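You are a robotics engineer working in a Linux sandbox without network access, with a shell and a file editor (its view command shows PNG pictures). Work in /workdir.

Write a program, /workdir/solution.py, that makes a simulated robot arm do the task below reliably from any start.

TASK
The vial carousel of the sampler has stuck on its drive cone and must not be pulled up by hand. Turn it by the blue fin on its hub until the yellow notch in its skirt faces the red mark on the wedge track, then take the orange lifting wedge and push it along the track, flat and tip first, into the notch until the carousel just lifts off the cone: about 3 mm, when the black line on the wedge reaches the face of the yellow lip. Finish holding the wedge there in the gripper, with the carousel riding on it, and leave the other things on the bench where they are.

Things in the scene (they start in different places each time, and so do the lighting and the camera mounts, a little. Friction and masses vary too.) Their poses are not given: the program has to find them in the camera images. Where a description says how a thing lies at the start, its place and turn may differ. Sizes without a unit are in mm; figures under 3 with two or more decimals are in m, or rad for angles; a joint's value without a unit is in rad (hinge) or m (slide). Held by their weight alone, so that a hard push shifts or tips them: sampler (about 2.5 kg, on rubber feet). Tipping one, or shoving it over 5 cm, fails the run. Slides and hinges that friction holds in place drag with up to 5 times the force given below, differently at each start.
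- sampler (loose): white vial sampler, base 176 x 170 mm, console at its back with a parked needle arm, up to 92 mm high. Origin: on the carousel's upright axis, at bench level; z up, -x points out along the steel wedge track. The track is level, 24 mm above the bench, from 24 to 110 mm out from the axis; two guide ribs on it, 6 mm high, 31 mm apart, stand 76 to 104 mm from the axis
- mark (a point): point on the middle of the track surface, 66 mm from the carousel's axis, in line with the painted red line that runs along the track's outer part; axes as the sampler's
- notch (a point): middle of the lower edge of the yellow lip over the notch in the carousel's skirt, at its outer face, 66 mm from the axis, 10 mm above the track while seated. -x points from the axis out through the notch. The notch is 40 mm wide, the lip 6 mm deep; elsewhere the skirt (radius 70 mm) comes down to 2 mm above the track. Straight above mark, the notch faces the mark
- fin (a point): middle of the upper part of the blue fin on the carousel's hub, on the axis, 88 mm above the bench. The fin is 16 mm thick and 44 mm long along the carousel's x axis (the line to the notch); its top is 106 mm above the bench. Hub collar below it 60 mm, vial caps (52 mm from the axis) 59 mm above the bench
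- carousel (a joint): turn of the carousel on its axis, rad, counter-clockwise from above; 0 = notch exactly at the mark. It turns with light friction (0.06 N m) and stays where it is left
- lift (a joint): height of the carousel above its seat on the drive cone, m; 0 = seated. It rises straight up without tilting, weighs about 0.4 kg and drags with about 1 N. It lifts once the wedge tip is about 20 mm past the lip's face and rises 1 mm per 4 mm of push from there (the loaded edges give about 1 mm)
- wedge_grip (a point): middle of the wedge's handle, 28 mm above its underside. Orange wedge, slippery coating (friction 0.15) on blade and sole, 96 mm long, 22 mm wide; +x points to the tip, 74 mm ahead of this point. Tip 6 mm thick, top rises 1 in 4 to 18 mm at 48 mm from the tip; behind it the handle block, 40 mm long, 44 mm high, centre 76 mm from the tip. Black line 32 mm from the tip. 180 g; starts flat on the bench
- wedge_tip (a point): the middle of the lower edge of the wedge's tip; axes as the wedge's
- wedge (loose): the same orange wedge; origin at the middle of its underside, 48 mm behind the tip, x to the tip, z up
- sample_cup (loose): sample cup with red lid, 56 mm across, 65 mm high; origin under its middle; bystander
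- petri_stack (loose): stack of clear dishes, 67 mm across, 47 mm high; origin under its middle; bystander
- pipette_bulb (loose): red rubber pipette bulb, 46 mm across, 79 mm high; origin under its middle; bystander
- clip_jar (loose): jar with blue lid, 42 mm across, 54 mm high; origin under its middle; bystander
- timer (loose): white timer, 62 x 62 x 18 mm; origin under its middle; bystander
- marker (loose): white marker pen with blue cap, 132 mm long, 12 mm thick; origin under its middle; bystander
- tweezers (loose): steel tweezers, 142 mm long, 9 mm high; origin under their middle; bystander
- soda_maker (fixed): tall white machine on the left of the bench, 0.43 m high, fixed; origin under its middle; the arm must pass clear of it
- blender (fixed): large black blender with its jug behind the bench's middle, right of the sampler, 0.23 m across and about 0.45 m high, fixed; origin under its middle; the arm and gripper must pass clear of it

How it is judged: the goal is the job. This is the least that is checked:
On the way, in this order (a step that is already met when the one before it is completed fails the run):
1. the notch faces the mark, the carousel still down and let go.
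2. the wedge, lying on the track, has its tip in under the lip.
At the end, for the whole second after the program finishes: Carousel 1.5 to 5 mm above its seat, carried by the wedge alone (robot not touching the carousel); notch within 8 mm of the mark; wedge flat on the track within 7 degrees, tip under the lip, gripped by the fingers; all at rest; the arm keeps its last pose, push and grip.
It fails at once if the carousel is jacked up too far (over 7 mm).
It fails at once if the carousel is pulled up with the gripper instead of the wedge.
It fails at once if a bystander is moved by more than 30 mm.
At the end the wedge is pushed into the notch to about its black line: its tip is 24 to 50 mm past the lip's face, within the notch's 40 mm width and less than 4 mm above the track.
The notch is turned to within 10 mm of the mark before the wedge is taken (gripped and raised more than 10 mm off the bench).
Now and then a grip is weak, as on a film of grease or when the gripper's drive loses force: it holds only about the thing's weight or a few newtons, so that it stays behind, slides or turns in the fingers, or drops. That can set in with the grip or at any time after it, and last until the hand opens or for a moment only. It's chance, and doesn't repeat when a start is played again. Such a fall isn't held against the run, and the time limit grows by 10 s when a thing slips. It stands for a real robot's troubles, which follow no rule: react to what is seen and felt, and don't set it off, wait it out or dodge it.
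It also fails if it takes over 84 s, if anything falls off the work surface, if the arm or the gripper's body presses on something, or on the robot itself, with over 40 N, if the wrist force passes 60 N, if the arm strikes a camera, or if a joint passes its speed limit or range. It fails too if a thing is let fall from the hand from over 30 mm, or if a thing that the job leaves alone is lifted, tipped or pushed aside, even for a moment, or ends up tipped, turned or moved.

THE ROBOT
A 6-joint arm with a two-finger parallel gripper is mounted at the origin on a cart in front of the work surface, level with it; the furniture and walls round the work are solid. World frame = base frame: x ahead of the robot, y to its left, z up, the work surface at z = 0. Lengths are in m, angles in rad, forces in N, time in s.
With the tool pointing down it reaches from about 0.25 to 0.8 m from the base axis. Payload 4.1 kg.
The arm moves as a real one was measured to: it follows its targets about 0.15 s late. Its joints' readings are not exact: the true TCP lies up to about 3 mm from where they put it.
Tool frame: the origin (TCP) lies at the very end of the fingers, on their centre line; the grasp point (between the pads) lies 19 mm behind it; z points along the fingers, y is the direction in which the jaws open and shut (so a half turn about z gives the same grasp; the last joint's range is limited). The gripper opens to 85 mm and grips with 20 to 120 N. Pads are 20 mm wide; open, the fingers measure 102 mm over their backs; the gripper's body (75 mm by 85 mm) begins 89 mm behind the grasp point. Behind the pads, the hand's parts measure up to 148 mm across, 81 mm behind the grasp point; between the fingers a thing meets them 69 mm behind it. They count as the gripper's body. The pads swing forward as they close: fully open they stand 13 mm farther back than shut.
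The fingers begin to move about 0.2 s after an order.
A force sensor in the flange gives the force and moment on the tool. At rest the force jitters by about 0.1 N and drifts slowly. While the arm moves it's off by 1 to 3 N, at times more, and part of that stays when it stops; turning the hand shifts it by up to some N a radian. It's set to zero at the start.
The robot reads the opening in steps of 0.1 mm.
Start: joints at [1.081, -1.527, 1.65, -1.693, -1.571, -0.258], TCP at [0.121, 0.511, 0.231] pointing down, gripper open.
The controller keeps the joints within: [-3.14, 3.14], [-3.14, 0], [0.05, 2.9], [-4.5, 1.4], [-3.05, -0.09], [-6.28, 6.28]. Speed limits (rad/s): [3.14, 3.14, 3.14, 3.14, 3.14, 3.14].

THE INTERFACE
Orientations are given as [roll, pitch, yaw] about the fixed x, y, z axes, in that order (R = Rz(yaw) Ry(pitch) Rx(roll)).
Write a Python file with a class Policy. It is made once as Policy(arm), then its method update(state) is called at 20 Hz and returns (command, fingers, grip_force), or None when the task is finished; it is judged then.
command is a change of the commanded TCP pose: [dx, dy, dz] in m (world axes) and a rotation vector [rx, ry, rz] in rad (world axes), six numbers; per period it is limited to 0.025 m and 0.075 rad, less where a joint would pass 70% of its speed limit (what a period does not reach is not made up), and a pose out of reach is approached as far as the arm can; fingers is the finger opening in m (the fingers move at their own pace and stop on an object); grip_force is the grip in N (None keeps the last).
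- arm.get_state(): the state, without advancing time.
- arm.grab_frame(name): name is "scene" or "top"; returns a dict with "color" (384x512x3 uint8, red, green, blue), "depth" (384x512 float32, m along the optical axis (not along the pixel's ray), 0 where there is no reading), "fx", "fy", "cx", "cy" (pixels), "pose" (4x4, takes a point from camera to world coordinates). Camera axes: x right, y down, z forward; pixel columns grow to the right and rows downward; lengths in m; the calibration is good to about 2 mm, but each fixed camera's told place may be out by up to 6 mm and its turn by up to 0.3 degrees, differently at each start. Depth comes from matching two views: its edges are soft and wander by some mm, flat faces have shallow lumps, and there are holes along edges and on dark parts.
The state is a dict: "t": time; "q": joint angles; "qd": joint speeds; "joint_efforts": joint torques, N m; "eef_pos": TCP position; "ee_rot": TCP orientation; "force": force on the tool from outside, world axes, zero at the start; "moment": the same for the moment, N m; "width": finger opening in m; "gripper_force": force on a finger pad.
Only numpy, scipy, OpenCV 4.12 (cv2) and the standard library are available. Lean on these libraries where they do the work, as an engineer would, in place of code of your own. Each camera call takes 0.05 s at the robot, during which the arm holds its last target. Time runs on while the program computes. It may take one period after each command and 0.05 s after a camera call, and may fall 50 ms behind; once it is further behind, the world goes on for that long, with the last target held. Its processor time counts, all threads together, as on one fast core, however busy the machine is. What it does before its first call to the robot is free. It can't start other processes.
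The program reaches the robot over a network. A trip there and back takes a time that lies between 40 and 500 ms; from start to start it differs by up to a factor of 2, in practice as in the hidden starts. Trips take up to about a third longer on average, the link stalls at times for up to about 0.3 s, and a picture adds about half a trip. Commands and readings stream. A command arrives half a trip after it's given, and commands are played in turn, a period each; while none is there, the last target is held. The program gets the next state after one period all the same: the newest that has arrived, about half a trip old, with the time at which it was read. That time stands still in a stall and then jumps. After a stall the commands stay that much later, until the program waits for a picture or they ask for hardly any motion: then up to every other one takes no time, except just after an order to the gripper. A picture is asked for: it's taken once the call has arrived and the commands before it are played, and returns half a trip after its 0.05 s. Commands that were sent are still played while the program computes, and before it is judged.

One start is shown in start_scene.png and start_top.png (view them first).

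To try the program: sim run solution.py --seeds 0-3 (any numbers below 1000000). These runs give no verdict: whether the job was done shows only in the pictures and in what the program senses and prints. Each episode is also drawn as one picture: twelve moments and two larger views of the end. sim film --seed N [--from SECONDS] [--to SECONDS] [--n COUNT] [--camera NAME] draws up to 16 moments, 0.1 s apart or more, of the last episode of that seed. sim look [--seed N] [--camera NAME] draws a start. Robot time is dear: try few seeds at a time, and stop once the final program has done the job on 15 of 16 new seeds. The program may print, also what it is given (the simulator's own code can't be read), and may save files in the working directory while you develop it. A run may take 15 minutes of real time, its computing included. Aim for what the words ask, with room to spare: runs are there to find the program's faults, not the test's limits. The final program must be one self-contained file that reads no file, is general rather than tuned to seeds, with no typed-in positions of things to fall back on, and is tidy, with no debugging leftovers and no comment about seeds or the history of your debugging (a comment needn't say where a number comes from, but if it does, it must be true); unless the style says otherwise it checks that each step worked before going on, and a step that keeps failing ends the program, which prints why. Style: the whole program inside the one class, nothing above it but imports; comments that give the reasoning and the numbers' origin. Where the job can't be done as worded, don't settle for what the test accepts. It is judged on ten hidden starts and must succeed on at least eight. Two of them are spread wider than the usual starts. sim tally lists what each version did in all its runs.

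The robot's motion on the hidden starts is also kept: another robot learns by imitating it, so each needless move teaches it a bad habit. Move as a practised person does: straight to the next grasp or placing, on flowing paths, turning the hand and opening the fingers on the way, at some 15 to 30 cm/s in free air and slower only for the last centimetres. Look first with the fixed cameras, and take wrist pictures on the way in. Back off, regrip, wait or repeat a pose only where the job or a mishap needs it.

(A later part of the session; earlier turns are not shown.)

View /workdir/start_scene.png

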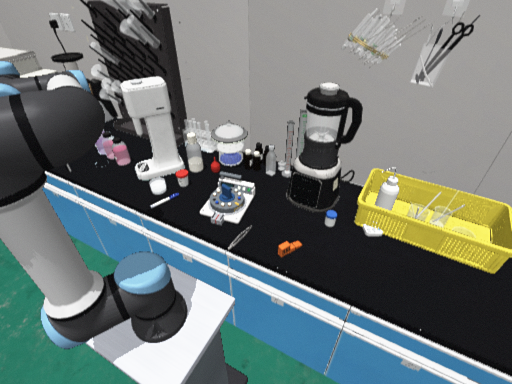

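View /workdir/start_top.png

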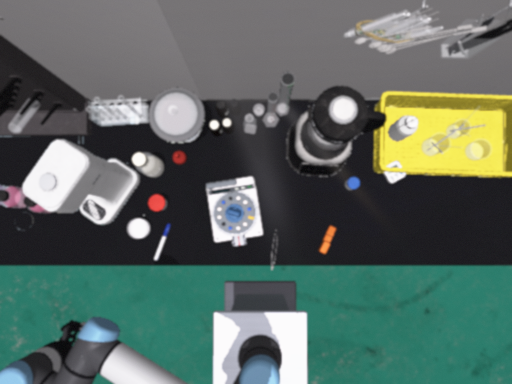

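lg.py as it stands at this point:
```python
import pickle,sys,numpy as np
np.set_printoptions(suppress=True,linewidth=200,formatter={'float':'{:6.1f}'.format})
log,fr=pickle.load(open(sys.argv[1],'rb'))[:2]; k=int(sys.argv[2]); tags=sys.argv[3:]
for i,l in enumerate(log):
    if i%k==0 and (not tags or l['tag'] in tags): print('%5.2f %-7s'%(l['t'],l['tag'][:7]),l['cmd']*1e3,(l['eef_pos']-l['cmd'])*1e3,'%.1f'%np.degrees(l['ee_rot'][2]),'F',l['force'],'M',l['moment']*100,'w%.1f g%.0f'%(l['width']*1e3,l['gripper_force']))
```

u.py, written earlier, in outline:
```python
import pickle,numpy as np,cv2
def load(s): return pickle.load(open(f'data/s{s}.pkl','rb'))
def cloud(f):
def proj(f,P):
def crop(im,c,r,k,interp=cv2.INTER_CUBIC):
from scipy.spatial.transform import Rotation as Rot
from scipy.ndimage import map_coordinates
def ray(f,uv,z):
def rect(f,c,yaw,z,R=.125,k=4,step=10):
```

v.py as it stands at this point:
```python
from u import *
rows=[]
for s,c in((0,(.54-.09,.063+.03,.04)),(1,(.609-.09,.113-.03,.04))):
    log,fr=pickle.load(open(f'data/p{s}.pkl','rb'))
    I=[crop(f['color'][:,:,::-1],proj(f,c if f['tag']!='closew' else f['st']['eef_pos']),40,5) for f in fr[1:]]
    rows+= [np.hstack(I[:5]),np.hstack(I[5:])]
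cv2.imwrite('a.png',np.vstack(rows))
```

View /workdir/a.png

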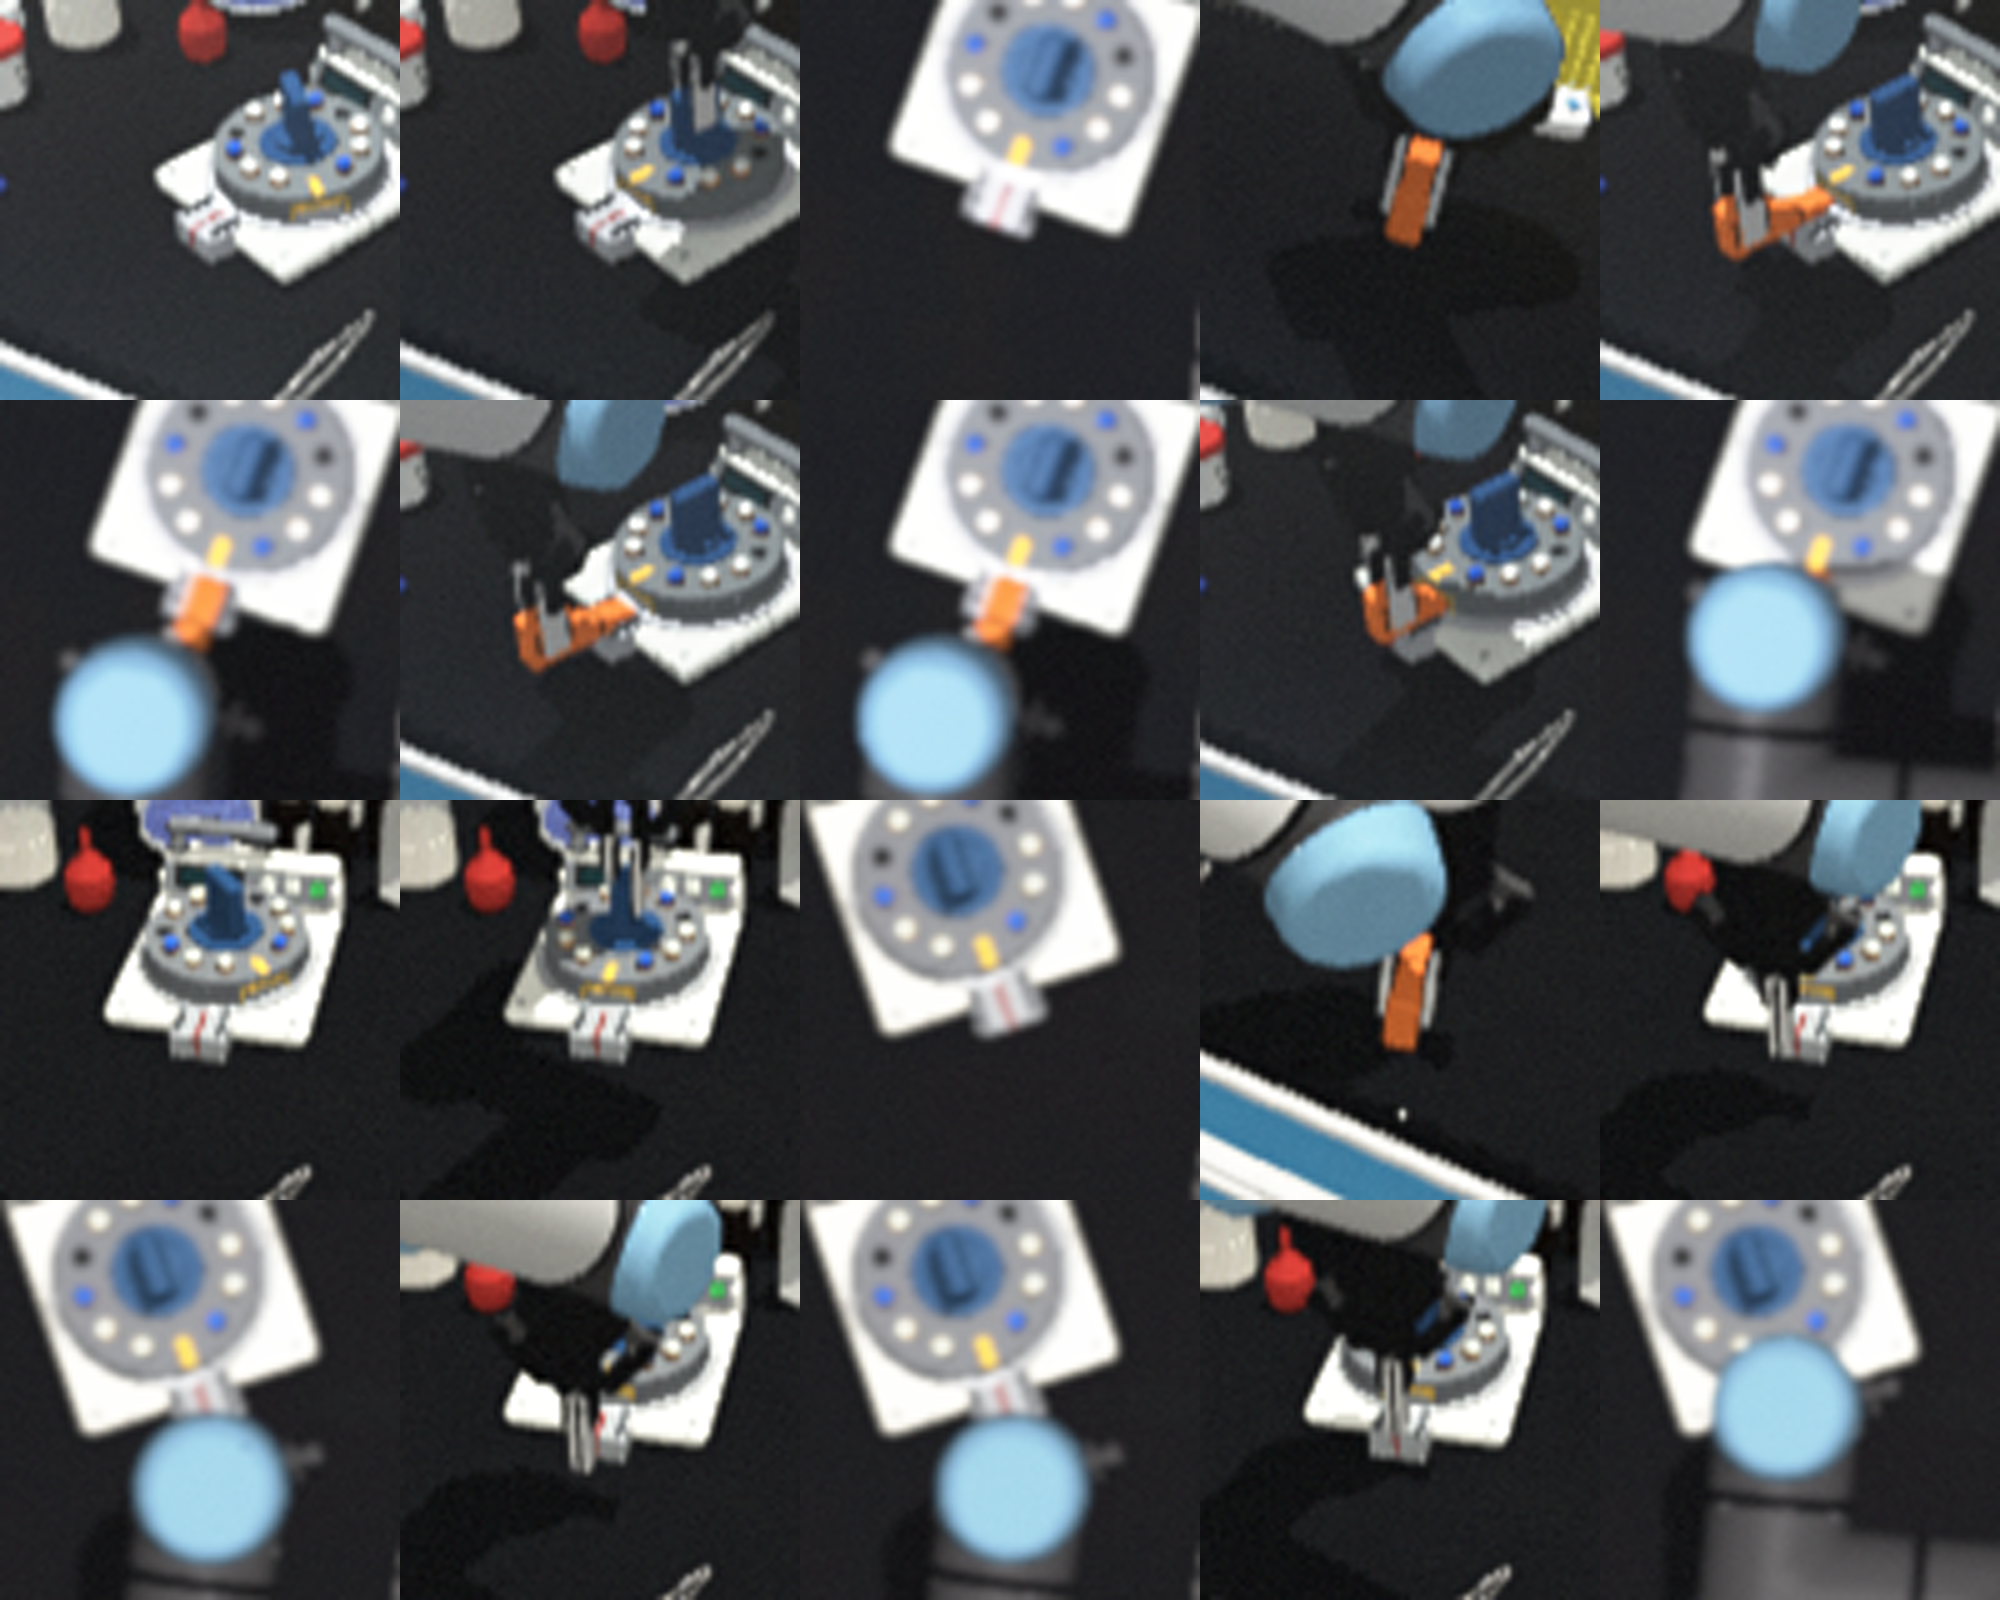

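```bash
cd /workdir; python3 lg.py data/p1.pkl 1 carry; python3 lg.py data/p0.pkl 1 carry | tail -18; sim film --seed 1 --from 15 --to 17.5 --n 12
```

View /workdir/pics/film_6_1.png

```text
14.56 carry   [ 373.9 -238.3   14.1] [   0.3   -0.3    0.3] 11.6 F [  -4.9    0.5    6.5] M [  10.5    9.1   -1.1] w19.0 g59
14.82 carry   [ 373.9 -238.3   14.4] [   0.1   -0.1   -0.3] 11.6 F [  -4.9   -0.1    2.3] M [   2.4    4.7   -0.4] w21.0 g20
14.88 carry   [ 373.9 -238.3   15.2] [   0.1   -0.1   -1.1] 11.6 F [  -4.6    0.0    2.0] M [   0.1    1.2   -1.4] w21.1 g19
14.93 carry   [ 373.9 -238.3   16.8] [   0.1   -0.1   -2.7] 11.6 F [  -4.7   -0.2    2.2] M [  -0.9    1.9   -1.0] w21.1 g19
14.97 carry   [ 373.9 -238.3   19.3] [   0.1   -0.1   -5.1] 11.6 F [  -4.6   -0.0    1.6] M [  -3.6   -1.9    0.2] w21.1 g19
15.03 carry   [ 373.9 -238.3   22.8] [   0.0   -0.1   -8.6] 11.6 F [  -4.4   -0.6   -0.3] M [  -8.6   -4.0   -1.3] w21.1 g18
15.07 carry   [ 373.9 -238.3   27.2] [  -0.1    0.1  -12.9] 11.6 F [  -4.5   -0.0   -1.2] M [  -3.2    2.3   -1.1] w21.1 g18
15.12 carry   [ 373.9 -238.3   32.4] [  -0.1    0.1  -17.6] 11.6 F [  -4.8   -0.5   -1.1] M [  -1.9    1.3   -1.3] w21.1 g18
15.18 carry   [ 373.9 -238.3   38.1] [  -0.1    0.1  -22.2] 11.6 F [  -4.6   -0.4   -1.8] M [  -1.8    1.5   -1.9] w21.1 g18
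15.22 carry   [ 373.9 -238.2   44.0] [  -0.2    0.1  -26.3] 11.6 F [  -4.7   -0.3   -2.4] M [  -4.0    3.3   -1.1] w21.1 g17
15.28 carry   [ 374.1 -237.7   49.7] [  -0.3   -0.4  -29.5] 11.6 F [  -5.2    0.3   -2.4] M [  -3.2    4.4   -0.9] w21.1 g16
15.32 carry   [ 374.5 -236.4   55.0] [  -0.7   -1.7  -32.0] 11.6 F [  -4.5    0.2   -2.7] M [  -0.1    3.6   -0.9] w21.1 g15
15.37 carry   [ 375.2 -233.8   59.7] [  -1.4   -4.4  -32.5] 11.6 F [  -4.3   -0.8   -1.4] M [   1.0    2.7   -1.0] w21.1 g14
15.42 carry   [ 376.5 -229.4   63.4] [  -2.7   -8.8  -31.4] 11.6 F [  -4.2   -0.6   -1.0] M [   2.4    4.5   -1.4] w21.0 g13
15.47 carry   [ 378.4 -223.1   66.1] [  -4.5  -15.0  -28.9] 11.6 F [  -5.0   -0.7   -2.0] M [  -0.7    3.7   -0.5] w20.4 g18
15.53 carry   [ 380.9 -214.9   67.9] [  -6.8  -23.0  -24.2] 11.7 F [  -5.3   -0.0   -1.5] M [  -6.2    4.9   -1.6] w19.7 g18
15.57 carry   [ 383.8 -205.0   68.8] [  -9.4  -32.0  -19.7] 11.7 F [  -5.5   -0.9   -0.4] M [  -7.1    6.2   -1.0] w10.1 g0
15.62 carry   [ 387.0 -194.0   69.1] [ -12.1  -41.3  -15.0] 11.7 F [  -5.5   -1.0   -0.4] M [  -9.4    6.7   -1.1] w0.7 g0
15.68 carry   [ 390.5 -182.3   69.1] [ -14.6  -49.8  -10.6] 11.8 F [  -5.5   -0.9   -0.1] M [ -11.4    7.1   -1.0] w0.0 g0
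15.72 carry   [ 394.0 -170.4   68.9] [ -16.7  -57.1   -6.8] 11.9 F [  -5.3   -1.4   -0.3] M [ -12.0    6.8   -2.2] w0.0 g0
15.78 carry   [ 397.6 -158.4   68.7] [ -18.3  -62.7   -3.9] 12.0 F [  -4.9   -1.4   -1.1] M [ -12.4    7.8   -2.7] w0.0 g0
15.82 carry   [ 401.1 -146.4   68.5] [ -19.4  -66.7   -1.9] 12.2 F [  -5.1   -1.1   -0.3] M [  -9.9    7.3   -1.6] w0.0 g0
15.88 carry   [ 404.7 -134.4   68.3] [ -20.1  -69.3   -0.5] 12.4 F [  -5.3   -1.6    0.1] M [  -7.4    6.5   -1.8] w0.0 g0
15.92 carry   [ 408.2 -122.4   68.1] [ -21.1  -72.6    0.2] 12.5 F [  -4.3   -1.0    0.0] M [  -6.7    4.5   -1.4] w0.0 g0
15.97 carry   [ 411.8 -110.5   67.9] [ -20.8  -71.7    0.7] 12.8 F [  -4.8   -1.6    0.4] M [  -3.9    4.6   -2.4] w0.0 g0
16.02 carry   [ 415.4  -98.5   67.7] [ -21.4  -74.1    1.0] 13.0 F [  -4.9   -0.9    0.2] M [  -2.7    3.6   -1.7] w0.0 g0
16.07 carry   [ 418.9  -86.5   67.5] [ -20.9  -72.4    1.1] 13.3 F [  -5.4   -1.8   -1.0] M [  -1.9    3.1   -2.6] w0.0 g0
16.12 carry   [ 422.5  -74.5   67.3] [ -21.5  -74.5    1.2] 13.5 F [  -5.3   -1.4   -0.9] M [  -0.9    3.8   -2.0] w0.0 g0
16.17 carry   [ 426.0  -62.5   67.1] [ -21.5  -74.6    1.2] 13.8 F [  -5.1    0.6    0.5] M [  -1.0    3.2   -1.8] w0.0 g0
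16.23 carry   [ 429.6  -50.5   66.9] [ -20.9  -72.6    1.2] 14.1 F [  -5.5   -0.3   -0.2] M [  -0.8    2.8   -1.6] w0.0 g0
16.27 carry   [ 433.1  -38.6   66.7] [ -21.5  -74.6    1.2] 14.3 F [  -4.5    0.5   -0.3] M [  -0.5    2.9   -0.4] w0.0 g0
16.32 carry   [ 436.7  -26.6   66.5] [ -20.9  -72.7    1.2] 14.6 F [  -4.3   -0.2    0.2] M [  -1.8    3.3   -1.2] w0.0 g0
16.37 carry   [ 440.2  -14.6   66.3] [ -21.6  -74.7    1.2] 14.8 F [  -5.0   -0.8   -0.1] M [  -2.0    3.1   -1.6] w0.0 g0
16.43 carry   [ 443.8   -2.6   66.1] [ -21.0  -72.7    1.2] 15.1 F [  -4.2   -1.1    0.0] M [  -1.7    2.9   -1.8] w0.0 g0
16.48 carry   [ 447.3    9.3   65.9] [ -20.9  -72.7    1.2] 15.3 F [  -5.4   -0.6   -0.9] M [  -0.1    4.0   -1.7] w0.0 g0
16.52 carry   [ 450.8   21.1   65.7] [ -20.9  -72.4    1.3] 15.6 F [  -5.1   -0.9   -1.0] M [  -1.5    3.8   -1.2] w0.0 g0
16.57 carry   [ 454.1   32.2   65.3] [ -20.6  -71.6    1.5] 15.8 F [  -4.5   -0.1   -0.2] M [  -1.0    3.1   -1.3] w0.0 g0
16.62 carry   [ 457.0   42.1   64.7] [ -20.0  -69.6    1.9] 16.1 F [  -4.5   -1.0    0.3] M [  -0.8    3.3   -1.5] w0.0 g0
16.68 carry   [ 459.5   50.5   63.8] [ -19.0  -66.0    2.5] 16.3 F [  -4.6   -1.0    0.3] M [  -0.2    2.6   -1.4] w0.0 g0
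16.72 carry   [ 461.4   57.0   62.6] [ -17.9  -62.5    3.6] 16.5 F [  -4.8   -0.4   -0.1] M [  -0.2    2.8   -1.1] w0.0 g0
16.77 carry   [ 462.8   61.5   61.0] [ -15.8  -55.3    5.0] 16.8 F [  -4.4   -1.0    0.1] M [   1.2    2.5   -1.7] w0.0 g0
16.82 carry   [ 463.6   64.3   59.0] [ -12.7  -44.7    6.6] 17.1 F [  -4.4    0.2   -0.8] M [   3.6    1.4   -1.6] w0.0 g0
16.87 carry   [ 464.0   65.7   57.0] [ -10.5  -37.2    8.3] 17.3 F [  -3.9   -0.4   -0.7] M [   5.8    1.0   -0.8] w0.0 g0
16.93 carry   [ 464.1   66.2   55.0] [  -7.4  -26.5    9.5] 17.5 F [  -3.5   -0.1    0.6] M [   7.9    0.2   -1.0] w0.0 g0
16.98 carry   [ 464.2   66.3   53.3] [  -5.2  -18.6   10.3] 17.7 F [  -4.5   -0.4    0.7] M [  10.5   -0.8   -1.2] w0.0 g0
17.02 carry   [ 464.2   66.3   51.9] [  -3.3  -12.2   10.3] 17.8 F [  -4.1    0.0    0.6] M [   9.9   -1.6   -0.9] w0.0 g0
17.07 carry   [ 464.2   66.3   51.0] [  -2.0   -7.5    9.7] 17.9 F [  -4.2   -0.3   -0.3] M [   8.9    0.5   -0.7] w0.0 g0
17.12 carry   [ 464.2   66.3   50.4] [  -1.2   -4.3    8.5] 18.0 F [  -4.4    0.3    0.3] M [   7.5   -1.3   -0.5] w0.0 g0
17.18 carry   [ 464.2   66.3   50.1] [  -0.7   -2.4    7.0] 18.0 F [  -3.9    0.1   -0.1] M [   5.4    1.6   -1.3] w0.0 g0
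17.23 carry   [ 464.2   66.3   50.0] [  -0.4   -1.2    5.4] 18.0 F [  -4.4   -0.1   -0.4] M [   2.3    1.8   -1.2] w0.0 g0
17.27 carry   [ 464.2   66.3   50.0] [  -0.2   -0.6    3.9] 18.0 F [  -4.5   -0.7    0.5] M [   1.1    1.5   -0.7] w0.0 g0
17.32 carry   [ 464.2   66.3   50.0] [  -0.1   -0.3    2.6] 18.0 F [  -4.4   -0.7   -0.4] M [  -0.7    2.6   -1.2] w0.0 g0
17.38 carry   [ 464.2   66.3   50.0] [  -0.1   -0.2    1.6] 18.0 F [  -4.3   -0.8   -0.3] M [  -0.7    2.1   -0.4] w0.0 g0
17.43 carry   [ 464.2   66.3   50.0] [  -0.1   -0.1    0.9] 18.0 F [  -4.3   -0.7   -0.1] M [  -0.8    2.1   -1.2] w0.0 g0
17.48 carry   [ 464.2   66.3   50.0] [  -0.1   -0.0    0.5] 18.0 F [  -4.2   -0.4    0.4] M [  -0.8    1.6   -0.3] w0.0 g0
17.52 carry   [ 464.2   66.3   50.0] [  -0.0   -0.0    0.3] 18.0 F [  -4.0   -0.7    0.5] M [  -1.4    2.8   -0.7] w0.0 g0
18.37 carry   [ 398.6  102.2   63.0] [  13.8  -89.0    3.0] -15.1 F [   5.5   -8.7   -0.1] M [ -29.3  -14.7   -8.6] w19.0 g59
18.41 carry   [ 397.8  107.6   61.6] [  13.1  -84.1    4.3] -15.5 F [   4.9   -8.5   -0.6] M [ -28.4  -15.4   -8.0] w19.0 g59
18.46 carry   [ 397.3  111.0   59.7] [  11.8  -75.2    6.0] -16.1 F [   5.1   -8.7   -1.5] M [ -29.0  -16.0   -9.5] w19.0 g59
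18.52 carry   [ 397.0  112.9   57.7] [   9.9  -62.7    7.8] -16.7 F [   4.6   -8.5   -1.7] M [ -26.7  -15.3   -8.7] w19.0 g59
18.57 carry   [ 396.9  113.6   55.7] [   8.2  -51.6    9.7] -17.2 F [   4.8   -7.7   -0.7] M [ -24.0  -15.1   -9.3] w19.0 g59
18.62 carry   [ 396.9  113.8   53.8] [   6.5  -40.5   11.2] -17.7 F [   4.6   -7.1   -1.2] M [ -20.3  -12.8   -8.7] w19.0 g59
18.67 carry   [ 396.9  113.8   52.3] [   4.9  -30.3   12.2] -18.2 F [   5.0   -8.5   -1.7] M [ -21.3  -16.7   -9.3] w19.0 g59
18.72 carry   [ 396.9  113.8   51.3] [   3.6  -21.6   12.5] -18.6 F [   5.2   -8.2    1.1] M [ -35.8  -30.2  -12.6] w19.0 g59
18.77 carry   [ 396.9  113.8   50.6] [   2.7  -14.5   12.2] -18.9 F [   5.2   -8.9    3.3] M [ -49.4  -49.6  -14.7] w19.0 g59
18.81 carry   [ 396.9  113.8   50.2] [   2.1  -10.0   11.5] -19.1 F [   5.8   -8.1    5.1] M [ -64.2  -61.2  -18.4] w19.0 g60
18.85 carry   [ 396.9  113.8   50.0] [   1.3   -6.4   10.2] -19.2 F [   4.9   -7.8   -1.4] M [ -18.5  -11.5   -8.7] w19.0 g59
18.92 carry   [ 396.9  113.8   50.0] [   0.4   -2.9    7.6] -19.4 F [   5.5   -8.1   -1.2] M [ -22.4  -13.6  -10.2] w19.0 g59
18.97 carry   [ 396.9  113.8   50.0] [   0.2   -1.5    5.8] -19.4 F [   5.0   -8.2   -1.5] M [ -23.8  -14.7   -9.7] w19.0 g59
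19.01 carry   [ 396.9  113.8   50.0] [   0.0   -0.9    4.4] -19.5 F [   4.9   -8.8   -1.7] M [ -26.4  -14.1   -9.8] w19.0 g59
19.07 carry   [ 396.9  113.8   50.0] [  -0.1   -0.4    2.8] -19.5 F [   4.9   -8.8   -1.4] M [ -26.8  -14.9   -9.0] w19.0 g59
19.12 carry   [ 396.9  113.8   50.0] [  -0.1   -0.2    1.7] -19.5 F [   5.2   -8.4   -0.8] M [ -26.7  -15.6   -9.1] w19.0 g59
19.17 carry   [ 396.9  113.8   50.0] [  -0.1   -0.1    1.0] -19.5 F [   5.4   -8.3   -1.1] M [ -27.7  -14.8   -8.5] w19.0 g59
19.21 carry   [ 396.9  113.8   50.0] [  -0.1   -0.0    0.5] -19.5 F [   5.0   -8.4   -1.3] M [ -28.0  -15.3   -9.3] w19.0 g59
picture: /workdir/pics/part_0_1.png
```

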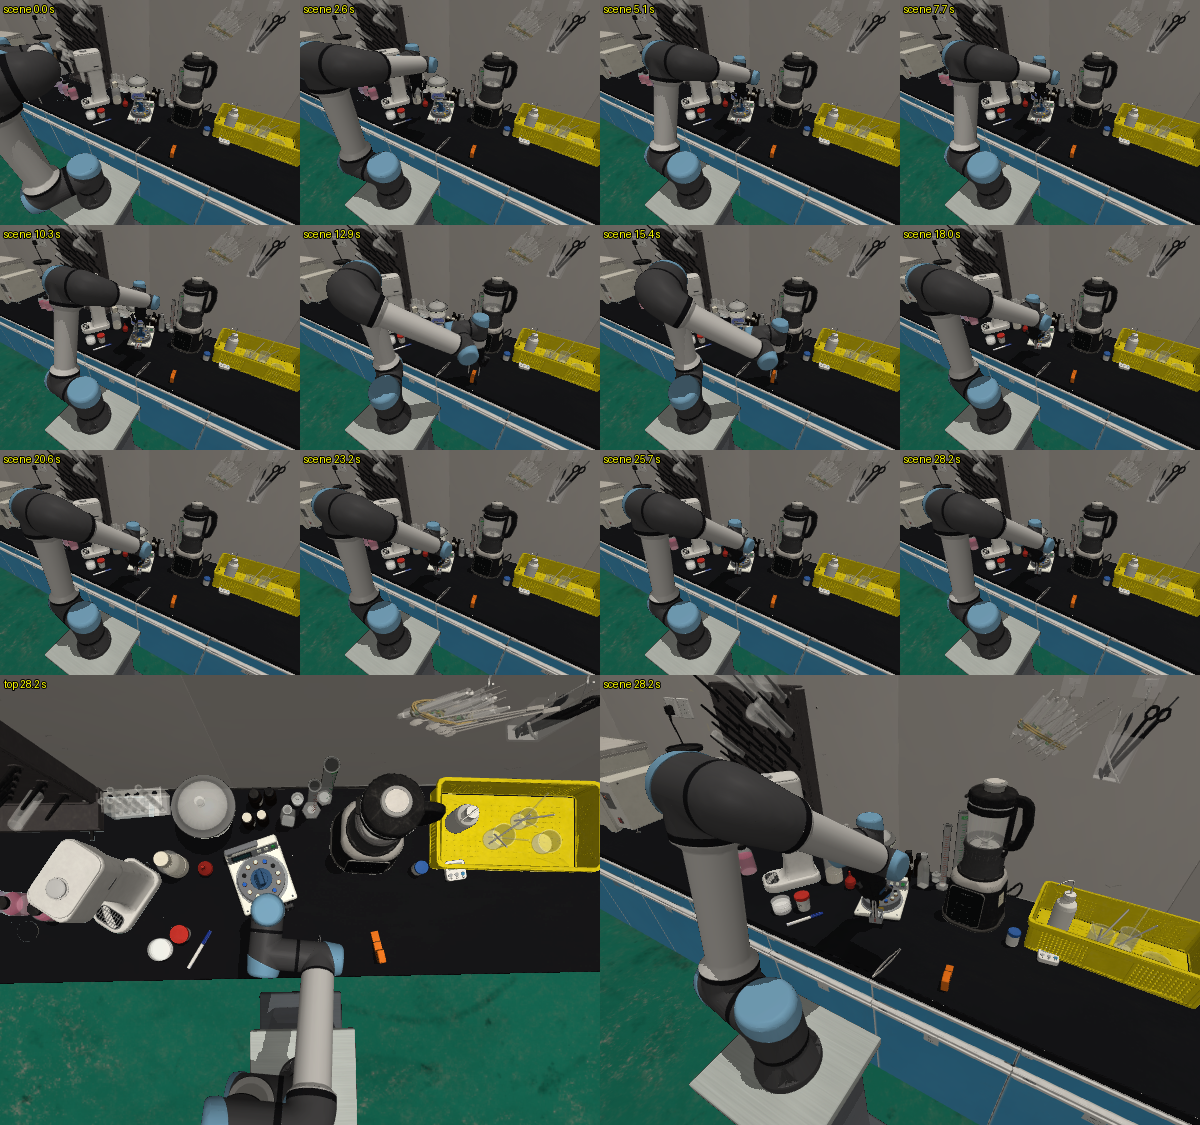

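```bash
cd /workdir; cat >> u.py <<'E'
def lift(a,b,c,yaw,verbose=False):
    # per-patch vertical shift of the carousel between two scene frames
    out=[]; hs=np.arange(-.004,.010,.0001)
    A,B=[cv2.GaussianBlur(f['color'].astype(np.float32),(0,0),.7) for f in(a,b)]
    pts=[(.052,t,.055) for t in range(0,360,30)]+[(.07,t,.04) for t in range(30,130,25)]+[(.03,t,.055) for t in range(0,180,45)]+[(.02,0,.1),(.02,180,.1)]
    for r,t,z in pts:
        an=yaw+np.pi+np.radians(t); P=np.r_[c[0]+r*np.cos(an),c[1]+r*np.sin(an),z]
        def pat(I,Q):
            p=np.stack([cv2.getRectSubPix(I[k],(5,5),tuple(proj(a,Q))) for k in range(3)],-1); p=p-p.mean((0,1)); return p.ravel()/np.linalg.norm(p)
        sa,sb=cv2.split(A),cv2.split(B)
        ref=pat(sa,P); s=np.array([ref@pat(sb,P+[0,0,h]) for h in hs]); out.append((hs[s.argmax()]*1e3,s.max()))
    out=np.array(out)
    if verbose: print(np.round(out.T,2))
    g=out[:,1]>.93
    return (np.median(out[g,0]).round(2),out[g,0].std().round(2),g.sum()) if g.any() else None
E
cat > v.py <<'E'
from u import *
np.set_printoptions(linewidth=200,suppress=True)
for s,c,y in((0,(.5401,.063),-19.5),(1,(.6087,.1133),18.05)):
    log,fr=pickle.load(open(f'data/p{s}.pkl','rb'))
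    S=[f for f in fr if f['name']=='scene']; print([f['tag'] for f in S])
    for i in (1,2,3,4): print(i,lift(S[i],S[5],c,np.radians(y),i in(1,3)))
E
python3 v.py; python3 lg.py data/p0.pkl 1 push | sed -n 38,62p
```

```text
['', 'turn', 'closew', 'carry', 'back', 'end']
[[ 2.2   2.    4.2   5.1   1.    3.6   2.4   7.6   9.9   3.1  -4.   -0.6   4.1  -4.   -4.   -4.    2.6   5.9   2.3   6.9   1.7   9.9 ]
 [ 0.99  0.9   0.69  0.97  0.9   0.67  0.98  0.25 -0.03  0.86  0.03  0.06  0.84  0.9   0.92  0.9   0.99  0.79  0.96  0.72  0.9   0.12]]
1 (np.float64(2.4), np.float64(1.1), np.int64(5))
2 (np.float64(2.0), np.float64(0.41), np.int64(17))
[[ 2.1   1.9   2.2   1.7   2.    1.7   2.5   1.7   2.8   2.9  -4.   -0.6   4.2   2.2   1.9   1.7   2.5   1.6   2.6   1.9   1.9   2.  ]
 [ 0.99  0.9   0.99  0.99  0.99  0.96  0.99  0.99  1.    0.86 -0.03  0.07  0.86  0.99  1.    0.99  0.99  0.99  0.99  0.99  1.    0.99]]
3 (np.float64(2.0), np.float64(0.35), np.int64(17))
4 (np.float64(2.0), np.float64(0.37), np.int64(17))
['', 'turn', 'closew', 'carry', 'back', 'end']
[[ 2.3   0.1   0.4  -0.   -0.2   2.2   9.9  -4.   -4.    1.5   9.8  -4.   -0.   -0.    0.1  -0.   -4.   -2.2   9.9  -4.   -4.    9.9 ]
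 [ 0.56  0.75  0.99  1.    0.93  0.9   0.61 -0.47  0.27  0.42  0.18  0.6   1.    1.    1.    1.    0.83  0.79  0.75  0.39 -0.06  0.28]]
1 (np.float64(-0.0), np.float64(0.17), np.int64(7))
2 None
[[ 9.9   1.7   0.1  -0.   -0.1  -4.    9.9   9.9   7.4  -4.    7.8  -4.   -0.   -0.   -0.1  -0.    6.5   2.8   7.8  -4.    9.9  -4.  ]
 [ 0.8   0.97  1.    1.    0.97  0.5   0.64  0.4   0.34  0.1   0.13 -0.26  1.    1.    1.    1.    0.37  0.98  0.85  0.76  0.29  0.72]]
3 (np.float64(-0.0), np.float64(0.98), np.int64(9))
4 (np.float64(-0.0), np.float64(0.24), np.int64(6))
25.03 push    [ 422.3  104.8   38.3] [  -5.4    2.0    0.1] -19.5 F [   4.5   -8.1    1.1] M [ -29.0  -10.2   -8.3] w19.0 g59
25.09 push    [ 423.1  104.5   38.3] [  -5.3    1.9    0.1] -19.5 F [   4.3   -7.9    1.0] M [ -28.9   -9.6   -8.4] w19.0 g59
25.14 push    [ 423.8  104.3   38.3] [  -5.3    1.9    0.1] -19.5 F [   4.2   -8.4    1.5] M [ -28.3   -9.6   -8.6] w19.0 g59
25.18 push    [ 424.5  104.0   38.3] [  -5.4    1.9    0.1] -19.5 F [   4.1   -8.3    1.2] M [ -29.1   -9.7   -8.2] w19.0 g59
25.24 push    [ 425.2  103.8   38.3] [  -5.3    1.9    0.1] -19.5 F [   4.3   -8.6    1.7] M [ -28.8   -8.5   -8.3] w19.0 g59
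25.29 push    [ 425.9  103.5   38.3] [  -5.3    1.9    0.1] -19.5 F [   4.3   -8.2    1.8] M [ -27.8   -8.8   -7.7] w19.0 g59
25.33 push    [ 426.6  103.3   38.3] [  -5.4    2.0    0.1] -19.5 F [   3.6   -7.9    1.7] M [ -25.8   -0.9   -8.5] w19.0 g59
25.39 push    [ 427.3  103.0   38.3] [  -5.3    1.9    0.1] -19.5 F [   3.5   -7.9    2.4] M [ -21.4   12.5   -9.1] w19.0 g59
25.44 push    [ 428.0  102.8   38.3] [  -5.3    1.9    0.1] -19.5 F [   3.0   -7.5    2.8] M [ -16.9   26.9   -7.9] w19.0 g59
25.49 push    [ 428.7  102.5   38.3] [  -5.4    2.0    0.1] -19.5 F [   2.9   -7.2    3.6] M [ -11.2   41.4   -8.4] w19.0 g60
25.54 push    [ 429.4  102.3   38.3] [  -5.4    2.0    0.1] -19.5 F [   1.9   -7.4    4.1] M [  -8.0   56.2   -8.1] w19.0 g60
25.59 push    [ 430.1  102.0   38.3] [  -5.4    2.0    0.1] -19.5 F [   1.7   -7.3    4.7] M [  -3.9   70.8   -8.7] w19.0 g60
25.64 push    [ 430.8  101.8   38.3] [  -5.4    2.0    0.1] -19.5 F [   0.7   -6.8    4.9] M [   2.3   85.8   -8.2] w19.0 g60
25.69 push    [ 431.5  101.5   38.3] [  -5.5    2.0    0.1] -19.5 F [  -0.0   -6.8    6.0] M [   7.5  101.4   -7.7] w19.0 g60
25.73 push    [ 432.2  101.3   38.3] [  -5.7    2.1    0.1] -19.5 F [  -0.5   -6.7    6.4] M [  11.1  112.3   -8.2] w19.0 g60
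25.79 push    [ 432.9  101.0   38.3] [  -5.5    2.1    0.1] -19.5 F [  -0.9   -6.4    6.8] M [  18.8  134.0   -7.5] w19.0 g60
25.83 push    [ 433.7  100.8   38.3] [  -5.7    2.1    0.1] -19.5 F [  -1.2   -6.4    7.5] M [  23.6  147.6   -7.0] w19.0 g60
25.88 push    [ 434.4  100.5   38.3] [  -5.7    2.2    0.1] -19.5 F [  -2.0   -6.0    7.8] M [  28.8  164.4   -7.9] w19.0 g60
25.93 push    [ 435.1  100.3   38.3] [  -5.7    2.2    0.1] -19.5 F [  -2.2   -6.2    8.4] M [  33.1  177.8   -9.0] w19.0 g60
25.99 push    [ 435.8  100.0   38.3] [  -5.6    2.2    0.1] -19.5 F [  -2.5   -6.1    8.3] M [  33.1  174.7   -7.7] w19.0 g60
26.04 push    [ 436.5   99.8   38.3] [  -5.6    2.2    0.1] -19.5 F [  -2.3   -6.1    8.5] M [  34.5  173.6   -8.6] w19.0 g60
26.07 push    [ 437.2   99.5   38.3] [  -5.9    2.2    0.1] -19.5 F [  -2.1   -5.9    8.3] M [  33.9  173.8   -7.3] w19.0 g60
26.14 push    [ 437.8   99.3   38.3] [  -5.5    2.1    0.1] -19.5 F [  -2.0   -6.1    7.7] M [  32.8  174.2   -8.0] w19.0 g60
26.19 push    [ 438.1   99.2   38.3] [  -5.2    2.0    0.1] -19.5 F [  -2.7   -6.0    7.7] M [  32.6  175.2   -8.0] w19.0 g60
26.24 push    [ 438.3   99.1   38.3] [  -4.7    1.8    0.1] -19.5 F [  -2.7   -6.1    8.1] M [  33.6  175.0   -7.6] w19.0 g60
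```

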